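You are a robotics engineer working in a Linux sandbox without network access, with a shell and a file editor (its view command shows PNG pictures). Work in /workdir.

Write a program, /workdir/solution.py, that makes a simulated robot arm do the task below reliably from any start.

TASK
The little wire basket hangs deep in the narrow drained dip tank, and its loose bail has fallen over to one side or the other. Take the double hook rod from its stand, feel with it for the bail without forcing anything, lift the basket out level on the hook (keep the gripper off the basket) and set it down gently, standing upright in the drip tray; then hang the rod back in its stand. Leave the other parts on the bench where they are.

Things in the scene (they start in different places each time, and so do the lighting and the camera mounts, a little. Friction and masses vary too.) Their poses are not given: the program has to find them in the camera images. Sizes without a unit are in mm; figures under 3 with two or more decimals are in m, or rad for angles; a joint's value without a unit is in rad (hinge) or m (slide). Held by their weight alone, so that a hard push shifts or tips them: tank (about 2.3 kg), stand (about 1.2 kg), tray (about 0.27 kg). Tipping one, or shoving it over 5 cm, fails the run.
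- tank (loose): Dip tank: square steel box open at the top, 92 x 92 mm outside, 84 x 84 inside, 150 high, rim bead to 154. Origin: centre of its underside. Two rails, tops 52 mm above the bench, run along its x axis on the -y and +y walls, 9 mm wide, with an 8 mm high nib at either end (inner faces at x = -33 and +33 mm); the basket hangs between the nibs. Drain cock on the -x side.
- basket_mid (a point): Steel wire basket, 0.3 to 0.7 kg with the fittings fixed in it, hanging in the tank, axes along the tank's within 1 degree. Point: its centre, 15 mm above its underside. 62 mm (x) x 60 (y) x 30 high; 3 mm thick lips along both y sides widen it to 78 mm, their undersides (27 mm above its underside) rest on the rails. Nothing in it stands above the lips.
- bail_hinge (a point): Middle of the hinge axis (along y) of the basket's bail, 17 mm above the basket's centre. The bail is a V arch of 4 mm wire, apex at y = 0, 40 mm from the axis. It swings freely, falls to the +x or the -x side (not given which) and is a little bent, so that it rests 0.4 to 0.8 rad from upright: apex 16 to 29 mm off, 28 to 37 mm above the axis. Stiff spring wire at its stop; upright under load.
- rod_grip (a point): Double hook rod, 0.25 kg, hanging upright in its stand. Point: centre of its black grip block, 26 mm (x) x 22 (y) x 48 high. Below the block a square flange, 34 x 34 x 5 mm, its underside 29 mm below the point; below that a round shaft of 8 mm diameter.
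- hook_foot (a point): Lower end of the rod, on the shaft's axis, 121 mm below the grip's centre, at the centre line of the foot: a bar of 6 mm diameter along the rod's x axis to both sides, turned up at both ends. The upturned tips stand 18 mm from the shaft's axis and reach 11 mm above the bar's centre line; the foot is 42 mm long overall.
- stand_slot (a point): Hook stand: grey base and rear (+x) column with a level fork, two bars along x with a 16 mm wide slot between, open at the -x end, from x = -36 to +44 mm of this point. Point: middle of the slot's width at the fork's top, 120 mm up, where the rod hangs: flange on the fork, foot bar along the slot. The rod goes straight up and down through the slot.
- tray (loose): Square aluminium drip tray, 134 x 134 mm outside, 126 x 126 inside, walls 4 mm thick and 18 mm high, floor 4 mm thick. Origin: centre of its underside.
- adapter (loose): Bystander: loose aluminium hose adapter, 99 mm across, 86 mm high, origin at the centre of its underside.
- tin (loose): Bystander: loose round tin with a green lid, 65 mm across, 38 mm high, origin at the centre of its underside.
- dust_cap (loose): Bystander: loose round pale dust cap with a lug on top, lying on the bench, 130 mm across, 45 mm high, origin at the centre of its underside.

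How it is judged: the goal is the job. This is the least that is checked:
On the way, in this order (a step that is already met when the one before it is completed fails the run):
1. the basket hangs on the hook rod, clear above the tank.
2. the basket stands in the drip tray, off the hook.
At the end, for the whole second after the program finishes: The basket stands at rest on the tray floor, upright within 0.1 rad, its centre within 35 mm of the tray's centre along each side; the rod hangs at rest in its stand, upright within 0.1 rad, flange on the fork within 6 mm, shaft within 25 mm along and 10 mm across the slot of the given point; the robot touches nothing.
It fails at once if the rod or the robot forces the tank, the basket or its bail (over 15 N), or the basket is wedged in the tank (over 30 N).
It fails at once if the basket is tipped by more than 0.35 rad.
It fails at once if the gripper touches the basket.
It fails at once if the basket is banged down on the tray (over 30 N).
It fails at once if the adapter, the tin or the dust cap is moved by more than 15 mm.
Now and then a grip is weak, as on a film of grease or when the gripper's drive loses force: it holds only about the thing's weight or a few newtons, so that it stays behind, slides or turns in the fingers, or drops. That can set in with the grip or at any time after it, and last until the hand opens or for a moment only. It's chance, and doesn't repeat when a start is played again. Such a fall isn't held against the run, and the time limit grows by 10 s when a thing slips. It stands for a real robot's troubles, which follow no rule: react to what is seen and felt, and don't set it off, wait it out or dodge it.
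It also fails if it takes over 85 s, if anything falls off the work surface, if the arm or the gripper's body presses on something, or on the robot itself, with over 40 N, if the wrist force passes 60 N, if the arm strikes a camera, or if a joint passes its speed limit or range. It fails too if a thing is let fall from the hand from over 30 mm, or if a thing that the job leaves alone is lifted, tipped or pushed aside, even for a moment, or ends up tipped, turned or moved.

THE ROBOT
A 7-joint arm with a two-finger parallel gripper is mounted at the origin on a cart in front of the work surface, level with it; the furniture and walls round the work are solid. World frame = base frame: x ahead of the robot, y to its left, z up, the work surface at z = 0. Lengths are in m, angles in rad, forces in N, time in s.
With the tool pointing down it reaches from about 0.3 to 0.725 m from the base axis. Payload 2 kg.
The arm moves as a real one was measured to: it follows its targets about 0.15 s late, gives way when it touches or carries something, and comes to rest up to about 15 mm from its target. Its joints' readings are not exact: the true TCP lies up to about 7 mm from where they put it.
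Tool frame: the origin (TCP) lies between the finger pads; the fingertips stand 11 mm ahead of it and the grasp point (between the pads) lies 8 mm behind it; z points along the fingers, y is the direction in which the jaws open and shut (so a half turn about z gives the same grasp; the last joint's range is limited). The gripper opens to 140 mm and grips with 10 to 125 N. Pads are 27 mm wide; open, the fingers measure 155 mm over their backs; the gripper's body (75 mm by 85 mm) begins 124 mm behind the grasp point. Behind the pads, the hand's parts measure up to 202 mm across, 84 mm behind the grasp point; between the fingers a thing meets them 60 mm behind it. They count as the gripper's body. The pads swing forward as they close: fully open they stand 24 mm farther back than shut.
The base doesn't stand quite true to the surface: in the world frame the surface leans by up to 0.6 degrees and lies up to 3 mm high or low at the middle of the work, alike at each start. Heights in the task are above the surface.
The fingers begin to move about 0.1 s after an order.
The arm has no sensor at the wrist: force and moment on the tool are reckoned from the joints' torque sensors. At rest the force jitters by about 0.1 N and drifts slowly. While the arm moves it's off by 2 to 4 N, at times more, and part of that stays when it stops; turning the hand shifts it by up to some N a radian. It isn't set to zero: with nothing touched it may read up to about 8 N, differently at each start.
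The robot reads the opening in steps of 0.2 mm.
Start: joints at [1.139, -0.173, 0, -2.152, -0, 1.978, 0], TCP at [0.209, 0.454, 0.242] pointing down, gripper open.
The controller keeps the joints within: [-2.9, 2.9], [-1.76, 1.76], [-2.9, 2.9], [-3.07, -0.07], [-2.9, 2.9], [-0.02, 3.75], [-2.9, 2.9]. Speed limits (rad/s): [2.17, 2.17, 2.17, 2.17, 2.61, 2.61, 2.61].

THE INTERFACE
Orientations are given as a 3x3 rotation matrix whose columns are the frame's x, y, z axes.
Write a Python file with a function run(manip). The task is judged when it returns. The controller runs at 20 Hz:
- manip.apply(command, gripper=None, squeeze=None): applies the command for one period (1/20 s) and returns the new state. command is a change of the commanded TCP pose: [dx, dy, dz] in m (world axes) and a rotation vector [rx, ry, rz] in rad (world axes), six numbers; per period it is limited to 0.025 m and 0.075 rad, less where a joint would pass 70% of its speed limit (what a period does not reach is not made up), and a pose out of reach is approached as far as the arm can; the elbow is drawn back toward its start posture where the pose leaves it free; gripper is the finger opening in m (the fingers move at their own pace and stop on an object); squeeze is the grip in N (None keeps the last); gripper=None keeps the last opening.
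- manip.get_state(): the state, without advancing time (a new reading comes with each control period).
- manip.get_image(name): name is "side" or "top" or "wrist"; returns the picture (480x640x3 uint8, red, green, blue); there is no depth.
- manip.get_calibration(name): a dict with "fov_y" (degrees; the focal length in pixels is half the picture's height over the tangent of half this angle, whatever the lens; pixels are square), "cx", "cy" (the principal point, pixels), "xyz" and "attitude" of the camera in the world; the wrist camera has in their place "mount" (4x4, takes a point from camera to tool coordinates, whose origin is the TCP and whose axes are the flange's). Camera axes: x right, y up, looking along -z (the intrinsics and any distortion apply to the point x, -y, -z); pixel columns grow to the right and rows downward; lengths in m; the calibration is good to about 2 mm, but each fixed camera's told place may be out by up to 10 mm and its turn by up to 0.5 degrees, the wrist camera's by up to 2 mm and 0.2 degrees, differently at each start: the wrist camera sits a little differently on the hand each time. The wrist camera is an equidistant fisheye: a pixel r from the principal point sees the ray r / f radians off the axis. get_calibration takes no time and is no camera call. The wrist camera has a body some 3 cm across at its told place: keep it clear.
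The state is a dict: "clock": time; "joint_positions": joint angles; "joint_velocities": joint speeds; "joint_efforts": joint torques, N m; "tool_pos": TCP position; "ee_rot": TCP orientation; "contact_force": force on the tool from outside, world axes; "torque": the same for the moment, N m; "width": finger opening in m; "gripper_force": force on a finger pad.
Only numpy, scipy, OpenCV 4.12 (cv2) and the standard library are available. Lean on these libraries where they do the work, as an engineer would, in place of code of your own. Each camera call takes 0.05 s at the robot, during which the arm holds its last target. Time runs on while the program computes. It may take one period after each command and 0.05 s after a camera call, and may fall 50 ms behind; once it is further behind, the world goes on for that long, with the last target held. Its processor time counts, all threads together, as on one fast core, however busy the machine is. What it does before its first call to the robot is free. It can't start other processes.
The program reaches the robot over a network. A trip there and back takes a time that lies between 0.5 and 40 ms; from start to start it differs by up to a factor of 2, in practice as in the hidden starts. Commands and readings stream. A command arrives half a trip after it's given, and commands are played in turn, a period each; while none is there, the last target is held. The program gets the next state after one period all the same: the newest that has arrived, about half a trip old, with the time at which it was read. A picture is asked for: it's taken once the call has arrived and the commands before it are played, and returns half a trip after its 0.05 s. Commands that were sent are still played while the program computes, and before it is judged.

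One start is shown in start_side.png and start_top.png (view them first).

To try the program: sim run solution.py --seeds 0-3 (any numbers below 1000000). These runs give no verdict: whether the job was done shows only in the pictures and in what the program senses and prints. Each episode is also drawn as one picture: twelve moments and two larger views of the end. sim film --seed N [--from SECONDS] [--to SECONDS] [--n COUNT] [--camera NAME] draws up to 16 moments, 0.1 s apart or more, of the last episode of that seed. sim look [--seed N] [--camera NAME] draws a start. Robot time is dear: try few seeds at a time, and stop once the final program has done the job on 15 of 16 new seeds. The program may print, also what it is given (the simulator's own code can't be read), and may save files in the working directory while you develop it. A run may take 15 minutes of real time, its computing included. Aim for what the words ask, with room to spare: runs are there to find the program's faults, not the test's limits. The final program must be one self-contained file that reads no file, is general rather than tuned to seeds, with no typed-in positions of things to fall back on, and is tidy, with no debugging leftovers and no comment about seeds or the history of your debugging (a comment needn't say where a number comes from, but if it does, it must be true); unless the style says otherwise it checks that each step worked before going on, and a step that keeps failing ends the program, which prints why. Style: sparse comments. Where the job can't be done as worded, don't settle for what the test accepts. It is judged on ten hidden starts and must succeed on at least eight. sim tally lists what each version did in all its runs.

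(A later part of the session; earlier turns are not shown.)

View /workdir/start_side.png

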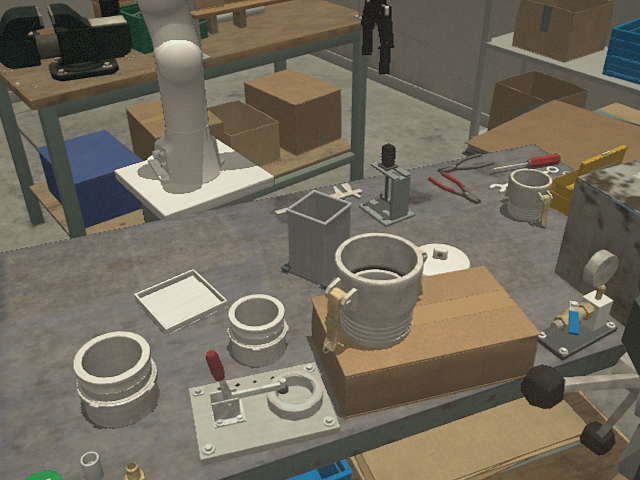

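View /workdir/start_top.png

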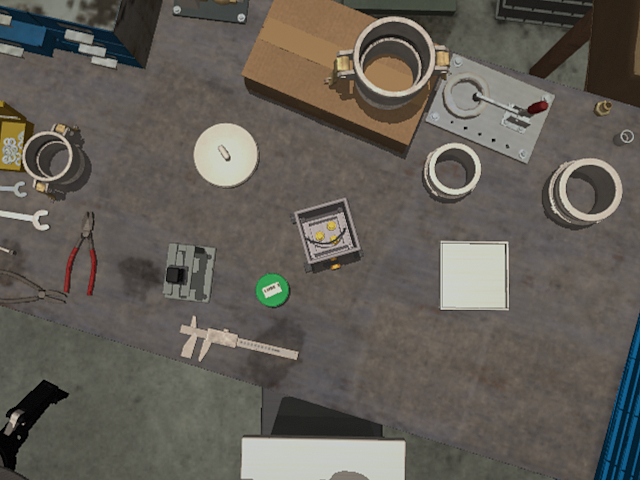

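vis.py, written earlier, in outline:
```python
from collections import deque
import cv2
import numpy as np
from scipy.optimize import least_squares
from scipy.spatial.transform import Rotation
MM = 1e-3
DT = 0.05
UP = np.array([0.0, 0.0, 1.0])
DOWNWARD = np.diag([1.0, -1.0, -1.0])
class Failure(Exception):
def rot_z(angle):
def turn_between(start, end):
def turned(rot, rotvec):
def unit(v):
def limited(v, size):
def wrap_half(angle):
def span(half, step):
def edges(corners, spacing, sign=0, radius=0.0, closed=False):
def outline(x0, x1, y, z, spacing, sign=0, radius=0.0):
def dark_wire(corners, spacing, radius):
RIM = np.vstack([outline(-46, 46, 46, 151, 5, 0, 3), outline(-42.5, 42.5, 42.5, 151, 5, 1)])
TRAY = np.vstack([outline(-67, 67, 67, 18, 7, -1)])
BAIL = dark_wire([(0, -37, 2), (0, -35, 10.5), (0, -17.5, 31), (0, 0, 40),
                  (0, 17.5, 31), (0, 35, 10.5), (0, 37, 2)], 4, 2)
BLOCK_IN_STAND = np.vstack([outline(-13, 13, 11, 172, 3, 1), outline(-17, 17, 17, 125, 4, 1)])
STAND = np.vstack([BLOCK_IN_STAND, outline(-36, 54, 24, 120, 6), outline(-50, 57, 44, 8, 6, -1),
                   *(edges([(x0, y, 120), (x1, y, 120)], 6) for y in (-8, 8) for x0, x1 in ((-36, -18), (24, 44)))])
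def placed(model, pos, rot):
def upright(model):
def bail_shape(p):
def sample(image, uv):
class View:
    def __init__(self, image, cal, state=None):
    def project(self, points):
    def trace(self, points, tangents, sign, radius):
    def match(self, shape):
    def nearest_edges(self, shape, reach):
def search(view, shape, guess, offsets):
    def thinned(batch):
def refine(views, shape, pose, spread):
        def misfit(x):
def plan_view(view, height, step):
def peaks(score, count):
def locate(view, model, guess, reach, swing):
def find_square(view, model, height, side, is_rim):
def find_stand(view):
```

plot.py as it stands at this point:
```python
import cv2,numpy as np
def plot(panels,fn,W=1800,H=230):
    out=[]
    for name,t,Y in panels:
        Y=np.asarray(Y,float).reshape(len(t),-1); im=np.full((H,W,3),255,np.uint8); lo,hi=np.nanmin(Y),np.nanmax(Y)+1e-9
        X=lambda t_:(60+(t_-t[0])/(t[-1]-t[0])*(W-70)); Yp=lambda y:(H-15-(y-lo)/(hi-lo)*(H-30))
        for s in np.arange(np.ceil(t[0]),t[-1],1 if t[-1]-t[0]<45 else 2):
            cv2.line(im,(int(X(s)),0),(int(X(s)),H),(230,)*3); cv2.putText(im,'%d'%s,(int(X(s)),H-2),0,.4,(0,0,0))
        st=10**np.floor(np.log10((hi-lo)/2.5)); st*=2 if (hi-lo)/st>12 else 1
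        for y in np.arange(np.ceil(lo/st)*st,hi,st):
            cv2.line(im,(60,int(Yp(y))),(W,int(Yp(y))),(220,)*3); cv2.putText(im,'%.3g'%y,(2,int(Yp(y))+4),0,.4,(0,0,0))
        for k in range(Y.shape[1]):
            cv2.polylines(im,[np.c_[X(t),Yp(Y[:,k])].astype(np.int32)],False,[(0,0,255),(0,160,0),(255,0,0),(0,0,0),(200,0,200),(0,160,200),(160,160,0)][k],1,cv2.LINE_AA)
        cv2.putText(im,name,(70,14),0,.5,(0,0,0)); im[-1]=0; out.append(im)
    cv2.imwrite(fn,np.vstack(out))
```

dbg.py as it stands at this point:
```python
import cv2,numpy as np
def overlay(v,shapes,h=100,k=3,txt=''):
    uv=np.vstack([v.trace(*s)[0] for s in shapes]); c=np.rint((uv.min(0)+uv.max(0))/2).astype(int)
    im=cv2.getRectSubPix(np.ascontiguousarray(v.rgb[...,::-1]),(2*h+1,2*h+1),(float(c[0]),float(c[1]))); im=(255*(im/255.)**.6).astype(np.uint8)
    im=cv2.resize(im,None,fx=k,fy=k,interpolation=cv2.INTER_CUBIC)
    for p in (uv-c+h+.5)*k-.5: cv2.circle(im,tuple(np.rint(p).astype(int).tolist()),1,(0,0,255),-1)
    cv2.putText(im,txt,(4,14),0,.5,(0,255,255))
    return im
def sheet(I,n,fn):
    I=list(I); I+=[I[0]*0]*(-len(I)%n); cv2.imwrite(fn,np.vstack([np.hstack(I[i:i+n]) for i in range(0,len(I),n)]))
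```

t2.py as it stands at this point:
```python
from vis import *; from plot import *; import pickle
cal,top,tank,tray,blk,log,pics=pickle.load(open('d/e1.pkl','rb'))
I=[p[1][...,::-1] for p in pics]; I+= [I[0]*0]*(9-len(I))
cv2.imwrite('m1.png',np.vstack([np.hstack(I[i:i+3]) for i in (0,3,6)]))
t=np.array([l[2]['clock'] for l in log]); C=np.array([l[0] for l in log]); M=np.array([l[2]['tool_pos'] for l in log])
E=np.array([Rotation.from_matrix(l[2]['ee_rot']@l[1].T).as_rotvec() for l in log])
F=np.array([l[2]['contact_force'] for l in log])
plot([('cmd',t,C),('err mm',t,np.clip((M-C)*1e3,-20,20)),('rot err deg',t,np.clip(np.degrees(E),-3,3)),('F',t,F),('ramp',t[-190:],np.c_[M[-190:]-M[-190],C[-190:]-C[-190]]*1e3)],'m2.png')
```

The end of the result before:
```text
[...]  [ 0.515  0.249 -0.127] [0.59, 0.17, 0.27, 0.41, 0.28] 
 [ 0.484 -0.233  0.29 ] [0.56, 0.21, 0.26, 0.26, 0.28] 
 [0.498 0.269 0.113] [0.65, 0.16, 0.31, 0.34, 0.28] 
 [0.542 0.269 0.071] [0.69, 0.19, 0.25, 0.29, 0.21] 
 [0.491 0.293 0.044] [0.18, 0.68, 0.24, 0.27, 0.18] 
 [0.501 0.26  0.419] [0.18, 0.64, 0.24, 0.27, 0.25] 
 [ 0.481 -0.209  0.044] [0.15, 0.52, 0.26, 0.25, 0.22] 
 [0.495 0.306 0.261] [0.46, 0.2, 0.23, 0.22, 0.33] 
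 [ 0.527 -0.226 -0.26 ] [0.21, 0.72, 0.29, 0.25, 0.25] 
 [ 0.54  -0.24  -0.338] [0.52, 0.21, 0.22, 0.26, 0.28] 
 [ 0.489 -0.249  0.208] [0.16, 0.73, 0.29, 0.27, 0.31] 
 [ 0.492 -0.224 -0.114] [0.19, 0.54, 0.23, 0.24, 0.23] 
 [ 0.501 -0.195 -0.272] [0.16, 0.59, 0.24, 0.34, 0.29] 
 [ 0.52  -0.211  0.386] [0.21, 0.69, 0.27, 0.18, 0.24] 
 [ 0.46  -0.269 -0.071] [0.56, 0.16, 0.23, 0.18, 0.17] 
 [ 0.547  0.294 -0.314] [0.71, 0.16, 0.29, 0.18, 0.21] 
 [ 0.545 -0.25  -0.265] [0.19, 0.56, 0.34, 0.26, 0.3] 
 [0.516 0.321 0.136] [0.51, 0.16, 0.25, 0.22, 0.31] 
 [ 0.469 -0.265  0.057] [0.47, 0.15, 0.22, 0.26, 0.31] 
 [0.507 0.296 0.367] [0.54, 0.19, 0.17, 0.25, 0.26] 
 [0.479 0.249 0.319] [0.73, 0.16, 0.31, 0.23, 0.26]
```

```bash
cd /workdir; python3 - <<'E'
import numpy as np
w=np.linspace(.05,62,2000); z=np.exp(1j*w*.05)
for kp,ki,kd in [(.5,3,0),(.5,4,.05),(.8,4,.08),(1,5,.12),(1,4,.15),(1.3,6,.15),(.6,3,.1)]:
    C=kp+ki*.05/(1-1/z)+kd/.05*(1-1/z); r=[]
    for a,b in((1.586,-.695),(1.42,-.603),(.7,0)):
      for d in(2,3):
        P=(1-a-b)/(1-a/z-b/z**2)*z**-d; r.append(np.max(1/abs(1+P*C)))
    print(kp,ki,kd,np.round(r,1))
E
cat > arm.py <<'E'


# ---------------------------------------------------------------- motion

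def hand_pose(pos, rot):
    """A hand pose as x, y, z, two tilts and yaw; all angles are zero with the fingers down."""
    return np.r_[pos, Rotation.from_matrix(rot @ DOWNWARD).as_euler("XYZ")]


def hand_rot(pose):
    return Rotation.from_euler("XYZ", pose[3:]).as_matrix() @ DOWNWARD


class Arm:
    """Straight, force-guarded moves, with an outer loop that takes out joint friction and sag."""

    GAIN = np.array([0.6] * 3 + [0.5] * 3)
    INTEGRAL = np.array([3.2] * 3 + [3.2] * 3)
    DAMPING = np.array([0.08] * 3 + [0.03] * 3)
    TRIM_LIMIT = np.array([0.03] * 3 + [0.08] * 3)

    def __init__(self, manip):
        self.manip = manip
        self.state = manip.get_state()
        self.sent = np.array(self.state["tool_pos"]), np.array(self.state["ee_rot"])
        self.forces = deque([np.array(self.state["contact_force"])], maxlen=10)
        self.zero = self.forces[0]
        self.trim = np.zeros(6)
        self.opening, self.squeeze = None, None
        self.stop()

    @property
    def pose(self):
        return hand_pose(self.state["tool_pos"], self.state["ee_rot"])

    def force(self, count=3):
        return np.mean(list(self.forces)[-count:], 0) - self.zero

    def tare(self):
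        self.zero = np.mean(self.forces, 0)

    def stop(self):
        self.target = self.pose
        self.expected = self.target, self.target
        self.error = np.zeros(6)

    def step(self, target):
        now, before = self.expected
        error = now - self.pose
        self.expected = 1.586 * now - 0.695 * before + 0.109 * self.target, now  # the arm's lag, fitted to a log
        slow = 1 / (1 + (np.linalg.norm((now - before) * [1, 1, 1, 0.3, 0.3, 0.3]) / DT / 0.15) ** 2)
        self.trim = (self.trim + slow * self.INTEGRAL * DT * error).clip(-self.TRIM_LIMIT, self.TRIM_LIMIT)
        command = target + self.trim + self.GAIN * error + self.DAMPING * (error - self.error) / DT
        self.target, self.error = target, error
        shift = limited(command[:3] - self.sent[0], 0.024)
        turn = limited(turn_between(self.sent[1], hand_rot(command)), 0.07)
        self.sent = self.sent[0] + shift, turned(self.sent[1], turn)
        self.state = self.manip.apply(np.r_[shift, turn], gripper=self.opening, squeeze=self.squeeze)
        self.forces.append(np.array(self.state["contact_force"]))

    def hold(self, seconds):
        for _ in range(round(seconds / DT)):
            self.step(self.target)

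    def settle(self, within=MM, patience=1.0):
        calm = 0
        for _ in range(round(patience / DT)):
            self.step(self.target)
            off = self.target - self.pose
            calm = calm + 1 if max(np.linalg.norm(off[:3]), 0.1 * np.linalg.norm(off[3:])) < within else 0
            if calm == 3:
                return

    def follow(self, poses, speed, guard=None, accel=0.6):
        """Go through the poses; stop and return False as soon as the guard is true."""
        path = np.array([self.target, *poses])
        along = np.r_[0, np.cumsum(np.linalg.norm(np.diff(path, axis=0) * [1, 1, 1, 0.3, 0.3, 0.3], axis=1))]
        ramp = max(0.25, min(speed / accel, np.sqrt(along[-1] / accel)))
        cruise = max(ramp, along[-1] / speed)
        pace = np.convolve(np.ones(int(np.ceil(cruise / DT))), np.hanning(round(ramp / DT) + 3)[1:-1])
        for s in np.r_[np.cumsum(pace) / pace.sum(), 1, 1] * along[-1]:
            self.step(np.array([np.interp(s, along, column) for column in path.T]))
            if guard and guard():
                self.stop()
                return False
        return True

    def pushed(self, limit):
        return lambda: np.linalg.norm(self.force()) > limit

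    def grip(self, opening, squeeze=None):
        """Move the fingers and wait until they stand."""
        self.opening, self.squeeze = opening, squeeze
        self.hold(0.25)
        for _ in range(40):
            width = self.state["width"]
            self.hold(0.1)
            if abs(self.state["width"] - width) < 0.3 * MM:
                break
        return self.state["width"]

    def look(self, name="wrist"):
        image = self.manip.get_image(name)
        self.state = self.manip.get_state()
        return View(image, self.manip.get_calibration(name), self.state)
E
cat > task0.py <<'E'

def at(frame, x=0, y=0, z=0):
    return frame[:3] + rot_z(frame[3]) @ np.array([x, y, z]) * MM

def run(manip):
    np.set_printoptions(precision=4,suppress=True)
    arm = Arm(manip)
    top = arm.look("top")
    tank = find_square(top, RIM, .151, .092, True)[0]; tray = find_square(top, TRAY, .018, .132, False)[0]; stand = find_stand(top)[0]
    H = lambda f, x, y, z: np.r_[at(f, x, y, z), 0, 0, f[3]]
    arm.opening = .09
    arm.follow([H(stand, 55, 0, 225)], .35); arm.settle(2*MM)
    v1 = arm.look(); s0=stand; stand, sc = locate(v1, STAND, stand, .026, .14); print('stand', s0, stand, sc)
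    arm.follow([H(stand, 0, 0, 200)], .15); arm.settle()
    v2 = arm.look(); s2, sc = locate(v2, STAND, stand, .004, 0); print(s2, sc)
    stand, sc = refine([v1, v2], upright(STAND), s2, [.005, .005, .005, .05]); print(stand, sc)
    arm.tare()
    print(arm.follow([H(stand, 0, 0, 142)], .08, arm.pushed(7))); arm.settle(); arm.look()
    print('width', arm.grip(0, 80), arm.state['gripper_force']); v = arm.look()
    foot = v.hand.T @ (at(stand, 0, 0, 28) - v.tcp); foot[1] = 0; print('foot', foot)
    def F(f, x, y, z):
        return np.r_[at(f, x, y, z) - rot_z(f[3]) @ DOWNWARD @ foot, 0, 0, f[3]]
    print(arm.follow([F(stand, 0, 0, 185)], .1, arm.pushed(9))); arm.settle(); arm.look()
    arm.follow([F(tank, 55, 0, 180)], .3); arm.settle()
    v = arm.look(); t0=tank; tank, sc = locate(v, RIM, tank, .026, .07); print('tank', t0, tank, sc)
    tray[:3] += (tank - t0)[:3]
    bail, sc = find_bail(v, at(tank, z=57), [tank[3]]); print('bail', bail, sc)
    side = np.sign(bail[4]); lean = abs(bail[4]); hinge = bail[:4]
    arm.follow([F(tank, -side * 14, 0, 168)], .15); arm.settle(); arm.look(); arm.tare()
    low = 4 + (40 * np.cos(lean) - 13) / 2 - 3
    ok = arm.follow([F(hinge, -side * 14, 0, low)], .05, arm.pushed(5)); print(ok); arm.settle(); arm.look()
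    if not ok: return
    print(arm.follow([F(hinge, side * (40 * np.sin(lean) - 8), 0, low)], .03, arm.pushed(5))); arm.settle(); arm.look()
    arc = [F(hinge, side * (40 * np.sin(a) - 9), 0, 40 * np.cos(a) - 6) for a in np.linspace(lean, 0, 6)]
    print(arm.follow(arc + [F(hinge, -side * 9, 0, 55)], .03, arm.pushed(11))); arm.settle(); arm.look()
    print(arm.follow([F(hinge, -side * 9, 0, 190)], .07, arm.pushed(12))); arm.settle(); arm.look(); arm.look('side')
    tray[3] = tank[3]
    arm.follow([F(tray, -side * 9, 0, 245)], .2, accel=.3); arm.settle(); arm.look()
    arm.follow([F(tray, -side * 9, 0, 92)], .12); arm.settle(); arm.look()
    arm.follow([F(tray, -side * 9, 0, 62)], .02); arm.settle(); arm.look()
    arc = [F(tray, side * (40 * np.sin(a) - 7), 0, 36 + 40 * np.cos(a) - 14) for a in np.linspace(0, lean, 6)]
    arm.tare()
    print(arm.follow(arc + [F(tray, side * (40 * np.sin(lean) - 9), 0, 36+low)], .03, arm.pushed(6))); arm.settle(); arm.look()
    print(arm.follow([F(tray, -side * 25, 0, 36+low)], .04, arm.pushed(6))); arm.settle(); arm.look()
    print(arm.follow([F(tray, -side * 25, 0, 100)], .06, arm.pushed(6))); arm.settle(); arm.look()
    arm.follow([F(tray, -side * 25, 0, 190)], .2)
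    arm.follow([F(stand, 0, 0, 190)], .35); arm.follow([F(stand, 0, 0, 135)], .15); arm.settle(); arm.look(); arm.tare()
    print(arm.follow([F(stand, 0, 0, 38)], .06, arm.pushed(6)))
    print(arm.follow([F(stand, 0, 0, 20)], .02, arm.pushed(4))); arm.look()
    arm.grip(.09); arm.follow([H(stand, 0, 0, 220)], .15); arm.settle(); arm.look()
E
cat > wrap.py <<'E'

import pickle as _pk, time as _tm, os as _os
_run = run
class _Proxy:
    def __init__(s, m): s.m=m; s.log=[]; s.pics=[]; s.arm=None
    def __getattr__(s, n): return getattr(s.m, n)
    def apply(s, c, gripper=None, squeeze=None):
        st = s.m.apply(c, gripper=gripper, squeeze=squeeze); a=_ARM[0]
        s.log.append((a.target.copy(), a.error.copy(), a.trim.copy(), st)); return st
    def get_image(s, n):
        im = s.m.get_image(n); s.pics.append((n, im, s.m.get_state())); return im
_ARM=[None]; _init=Arm.__init__
def _i(self,m): _ARM[0]=self; _init(self,m)
Arm.__init__=_i
def run(manip):
    p=_Proxy(manip)
    try: _run(p)
    finally:
        cal={n:manip.get_calibration(n) for n in ('top','side','wrist')}
        name='d/r_%05d.pkl'%(int(abs(cal['top']['xyz'][1])*1e7)%100000)
        _pk.dump((cal,p.log,p.pics),open(name,'wb')); print(name)
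E
cat vis.py arm.py task0.py wrap.py > dev.py; sim run dev.py --seeds 0
cat > show.py <<'E'
import sys,pickle; from vis import *; from plot import *; from dbg import *
cal,log,pics=pickle.load(open(sys.argv[1],'rb'))
t0,t1=(float(sys.argv[2]),float(sys.argv[3])) if len(sys.argv)>2 else (0,999)
log=[l for l in log if t0<=l[3]['clock']<=t1]
t=np.array([l[3]['clock'] for l in log]); T,E,I=[np.array([l[i] for l in log]) for i in range(3)]; g=lambda k:np.array([l[3][k] for l in log])
plot([('z',t,np.c_[T[:,2],g('tool_pos')[:,2]]),('err mm',t,np.clip(E[:,:3]*1e3,-6,6)),('rot err deg',t,np.clip(np.degrees(E[:,3:]),-1.5,1.5)),('trim',t,I[:,:3]*1e3),('F',t,g('contact_force')),('grip',t,np.c_[g('width')*1e3,g('gripper_force')])],'m2.png')
O=[]
for n,im,s in pics:
    if n=='wrist' and t0<=s['clock']<=t1:
        c=cv2.resize((255*(im[110:330,170:390,::-1]/255.)**.6).astype(np.uint8),None,fx=1.75,fy=1.75,interpolation=cv2.INTER_CUBIC); cv2.putText(c,'%.1f'%s['clock'],(4,14),0,.5,(0,255,255)); O.append(c)
sheet(O,5,'m1.png')
E
python3 show.py $(ls -t d/r_* | head -1)
```

View /workdir/m1.png

View /workdir/m2.png

```text
0.5 3 0 [2.  2.9 1.9 2.7 1.3 1.5]
0.5 4 0.05 [1.5 2.  1.6 2.3 1.8 1.8]
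0.8 4 0.08 [1.6 2.7 2.3 6.2 3.5 3.4]
1 5 0.12 [  1.9   4.3   3.9   9.5  32.7 294.4]
1 4 0.15 [2.1 5.3 6.3 4.2 4.3 5. ]
1.3 6 0.15 [ 2.5 17.2 11.9  2.7  3.4  3.7]
0.6 3 0.1 [1.5 2.2 2.3 5.6 5.3 4.8]
seed 0: ran (16.49 s, 0.39 s of it while the program computed)
  peaks (forces smoothed over 0.04 s; joint_speed as a share of its limit): {'wrist_N': 17.13, 'joint_speed': 0.7}
  printed:
    stand [ 0.5027 -0.2327 -0.      0.1745] [ 0.4947 -0.2408  0.0018  0.1785] 0.711421422344917
    [ 0.4911 -0.2365  0.0016  0.1644] 0.055235135247468606
    [ 0.4904 -0.2363  0.0035  0.1595] 0.04500903473500744
    False
    width 0.0 0.0
    foot [-0.0059  0.      0.1684]
    False
    tank [ 0.5894 -0.0217 -0.     -0.3944] [ 0.5904 -0.0297  0.0068 -0.393 ] 0.9344011518071095
    bail [ 0.5924 -0.0326  0.0638 -0.393  -0.588 ] 0.906953618323315
    False
    d/r_12149.pkl
seed 0 drawn, picture: /workdir/pics/film_3_0.png
1 run
```

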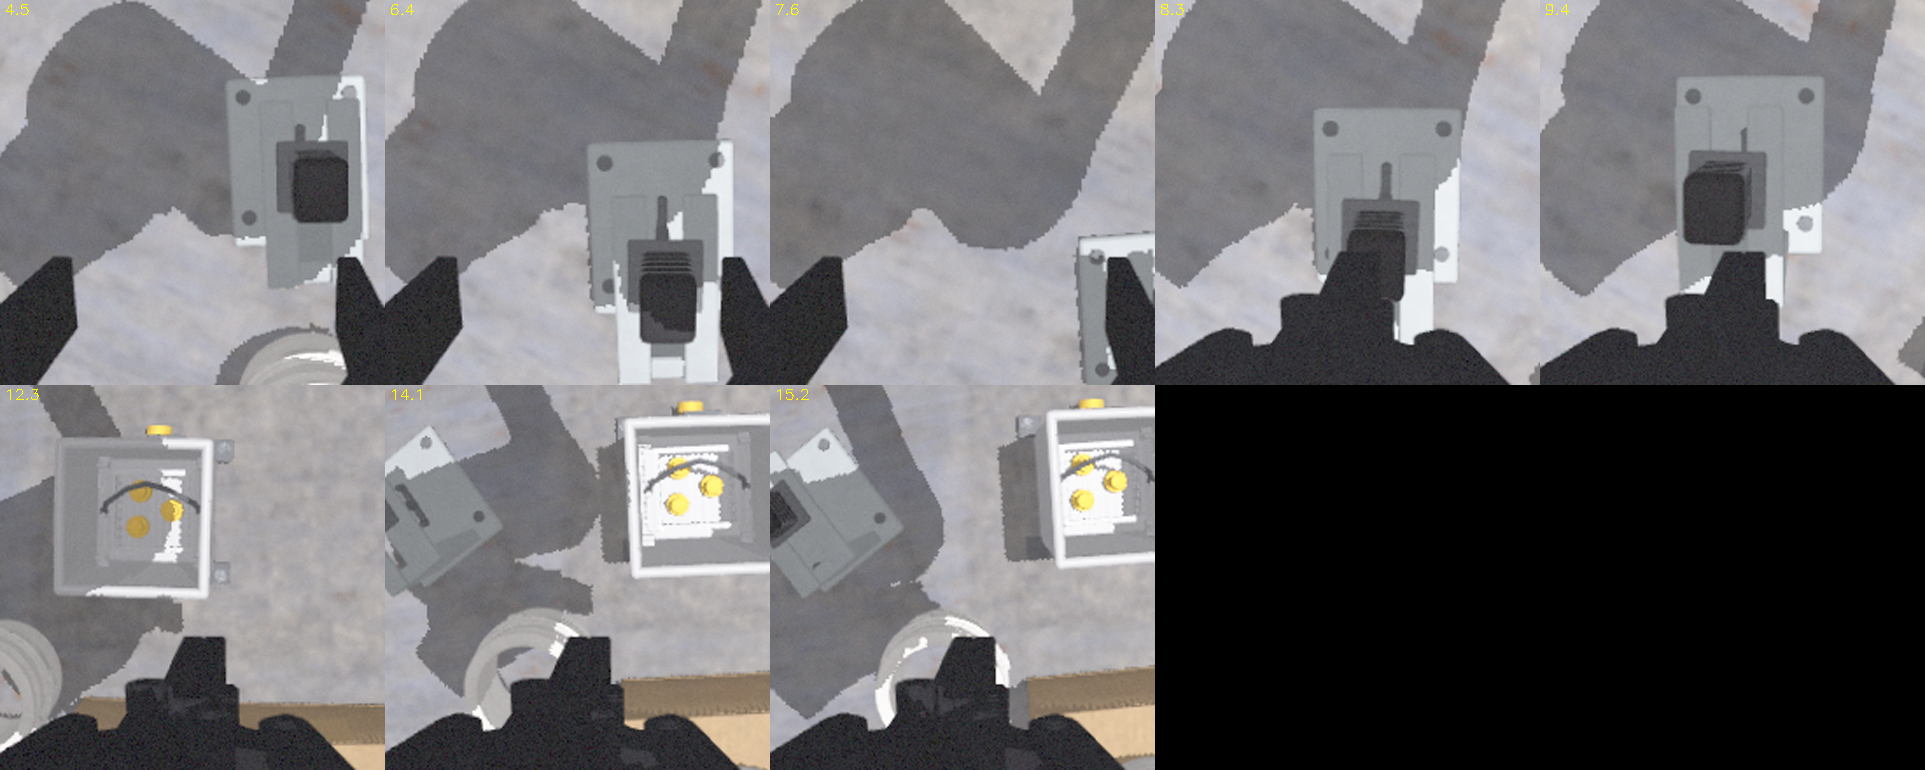

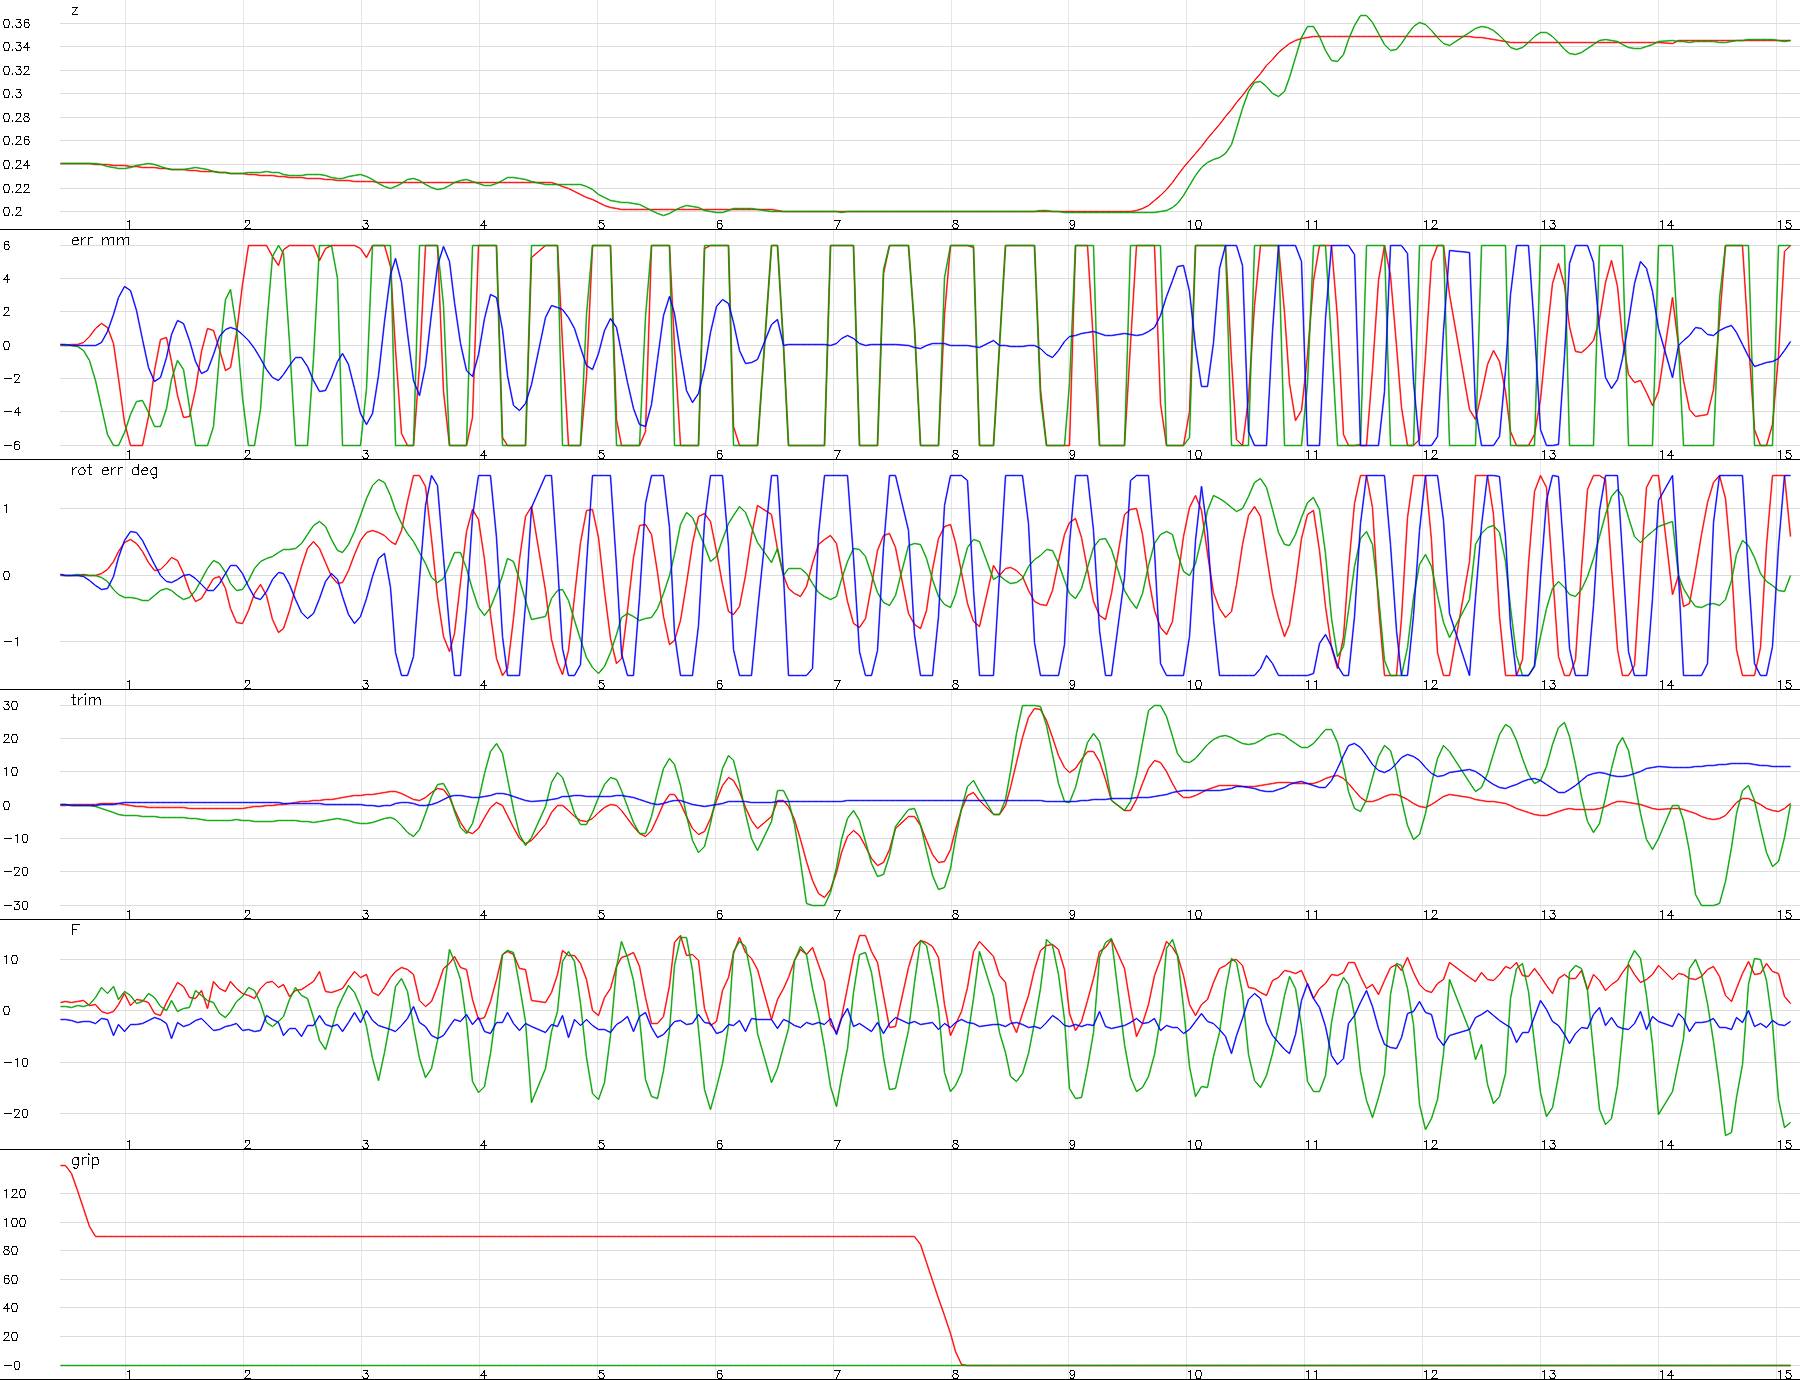

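```bash
cd /workdir; cat > t5.py <<'E'
import pickle,numpy as np
from scipy.signal import lfilter
from scipy.optimize import least_squares
cal,log,pics=pickle.load(open('d/r_12149.pkl','rb'))
T,E,I=[np.array([l[i] for l in log]) for i in range(3)]; M=np.array([l[3]['tool_pos'] for l in log])
U=(T+I+.6*E+.08*np.diff(E,axis=0,prepend=E[:1]*0)/.05)[:,:3]
S=[U[0]]
for u in U[1:]:
    d=u-S[-1]; S.append(S[-1]+d*min(1,.024/(np.linalg.norm(d)+1e-12)))
S=np.array(S)
_,_,_,_,_,l1,_=pickle.load(open('d/e1.pkl','rb'))
C1=np.array([l[0] for l in l1])[:250]; M1=np.array([l[2]['tool_pos'] for l in l1])[:250]
w=np.linspace(.05,62,2000); z=np.exp(1j*w*.05); Ps=[]
for ax in range(3):
  for d in (1,2,3):
    def f(p):
        b=np.r_[np.zeros(d),p[2],1-p[0]-p[1]-p[2]]; o=[]
        for u,y in((S[:75],M[:75]),(C1,M1)):
            o.append(np.diff(lfilter(b,[1,-p[0],-p[1]],u[:,ax]-u[0,ax])-y[:,ax]))
        return np.concatenate(o)*1e3
    r=least_squares(f,[1.4,-.6,.2]); p=r.x; P=(p[2]+(1-p.sum())/z)*z**-d/(1-p[0]/z-p[1]/z**2)
    print(ax,d,p.round(3),np.std(r.fun).round(2),'peak',abs(P).max().round(2),w[abs(P).argmax()].round(1))
    if d==2: Ps.append(P/z)
for kp,ki,kd in [(0,2,0),(0,3,0),(.15,3,0),(.3,3,0),(.2,2.5,0),(.2,3.5,0),(.4,3,0),(.2,3,.02),(.6,3.2,.08)]:
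    C=kp+ki*.05/(1-1/z)+kd/.05*(1-1/z); print(kp,ki,kd,[np.max(1/abs(1+P*C*k)).round(1) for P in Ps for k in (1,z**-.5)])
E
python3 t5.py
```

```text
0 1 [ 1.225 -0.494 -0.196] 0.84 peak 1.2 9.3
0 2 [ 1.039 -0.425 -0.017] 0.86 peak 1.12 10.4
0 3 [ 1.043 -0.432  0.37 ] 0.86 peak 1.12 10.4
1 1 [ 1.344 -0.596 -0.13 ] 0.55 peak 1.37 9.5
1 2 [ 1.258 -0.571  0.08 ] 0.52 peak 1.28 10.3
1 3 [ 1.251 -0.539  0.398] 0.56 peak 1.26 9.9
2 1 [ 1.388 -0.595 -0.055] 0.41 peak 1.2 7.8
2 2 [ 1.378 -0.597  0.159] 0.41 peak 1.18 7.8
2 3 [ 1.401 -0.56   0.411] 0.41 peak 1.18 6.8
0 2 0 [np.float64(1.5), np.float64(1.6), np.float64(1.5), np.float64(1.6), np.float64(1.5), np.float64(1.6)]
0 3 0 [np.float64(1.9), np.float64(2.1), np.float64(2.0), np.float64(2.1), np.float64(2.0), np.float64(2.2)]
0.15 3 0 [np.float64(1.8), np.float64(2.0), np.float64(2.0), np.float64(2.1), np.float64(2.0), np.float64(2.1)]
0.3 3 0 [np.float64(2.1), np.float64(2.2), np.float64(2.6), np.float64(2.7), np.float64(2.3), np.float64(2.5)]
0.2 2.5 0 [np.float64(1.7), np.float64(1.8), np.float64(1.9), np.float64(1.9), np.float64(1.8), np.float64(1.9)]
0.2 3.5 0 [np.float64(2.1), np.float64(2.3), np.float64(2.5), np.float64(2.6), np.float64(2.4), np.float64(2.6)]
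0.4 3 0 [np.float64(2.6), np.float64(2.7), np.float64(3.4), np.float64(3.6), np.float64(2.7), np.float64(3.0)]
0.2 3 0.02 [np.float64(1.6), np.float64(1.6), np.float64(1.7), np.float64(1.8), np.float64(1.5), np.float64(1.6)]
0.6 3.2 0.08 [np.float64(3.7), np.float64(4.6), np.float64(2.6), np.float64(2.3), np.float64(8.9), np.float64(49.7)]
```

```bash
cd /workdir; python3 - <<'E'
s=open('arm.py').read()
s=s.replace('''    GAIN = np.array([0.6] * 3 + [0.5] * 3)
    INTEGRAL = np.array([3.2] * 3 + [3.2] * 3)
    DAMPING = np.array([0.08] * 3 + [0.03] * 3)
''','''    GAIN, INTEGRAL, DAMPING = 0.2, 3.0, 0.015
''')
s=s.replace("self.expected = self.target, self.target","self.recent = deque([self.target] * 4, maxlen=4)  # the arm runs this far behind")
s=s.replace('''        now, before = self.expected
        error = now - self.pose
        self.expected = 1.586 * now - 0.695 * before + 0.109 * self.target, now  # the arm's lag, fitted to a log
        slow = 1 / (1 + (np.linalg.norm((now - before) * [1, 1, 1, 0.3, 0.3, 0.3]) / DT / 0.15) ** 2)
''','''        error = self.recent[0] - self.pose
        slow = 1 / (1 + (np.linalg.norm((self.recent[1] - self.recent[0]) * [1, 1, 1, 0.3, 0.3, 0.3]) / DT / 0.2) ** 2)
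        self.recent.append(target)
''')
open('arm.py','w').write(s)
s=open('task0.py').read()
s=s.replace("v = arm.look()\n    foot","v = arm.look()\n    if arm.state['width']<.015: return\n    foot")
open('task0.py','w').write(s)
E
cat vis.py arm.py task0.py wrap.py > dev.py; sim run dev.py --seeds 0;python3 show.py $(ls -t d/r_* | head -1)
```

View /workdir/m1.png

View /workdir/m2.png

```text
seed 0: ran (55.8 s, 0.47 s of it while the program computed)
  peaks (forces smoothed over 0.04 s; joint_speed as a share of its limit): {'wrist_N': 8.24, 'joint_speed': 0.39}
  printed:
    stand [ 0.5027 -0.2327 -0.      0.1745] [ 0.4986 -0.2383 -0.0006  0.1655] 0.6003166183389155
    [ 0.4992 -0.2379 -0.0013  0.1764] 0.6112239342629254
    [ 0.4986 -0.2379  0.0004  0.1748] 0.5687743690391207
    True
    width 0.02009 79.22008037567139
    foot [-0.0017  0.      0.1143]
    True
    tank [ 0.5894 -0.0217 -0.     -0.3944] [ 0.5873 -0.0289  0.0007 -0.3939] 0.9086765058479804
    bail [ 0.5885 -0.0296  0.0577 -0.3928 -0.5717] 0.9391732056970798
    True
    True
    True
    True
    True
    True
    True
    True
    False
    d/r_12149.pkl
seed 0 drawn, picture: /workdir/pics/film_4_0.png
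1 run
```

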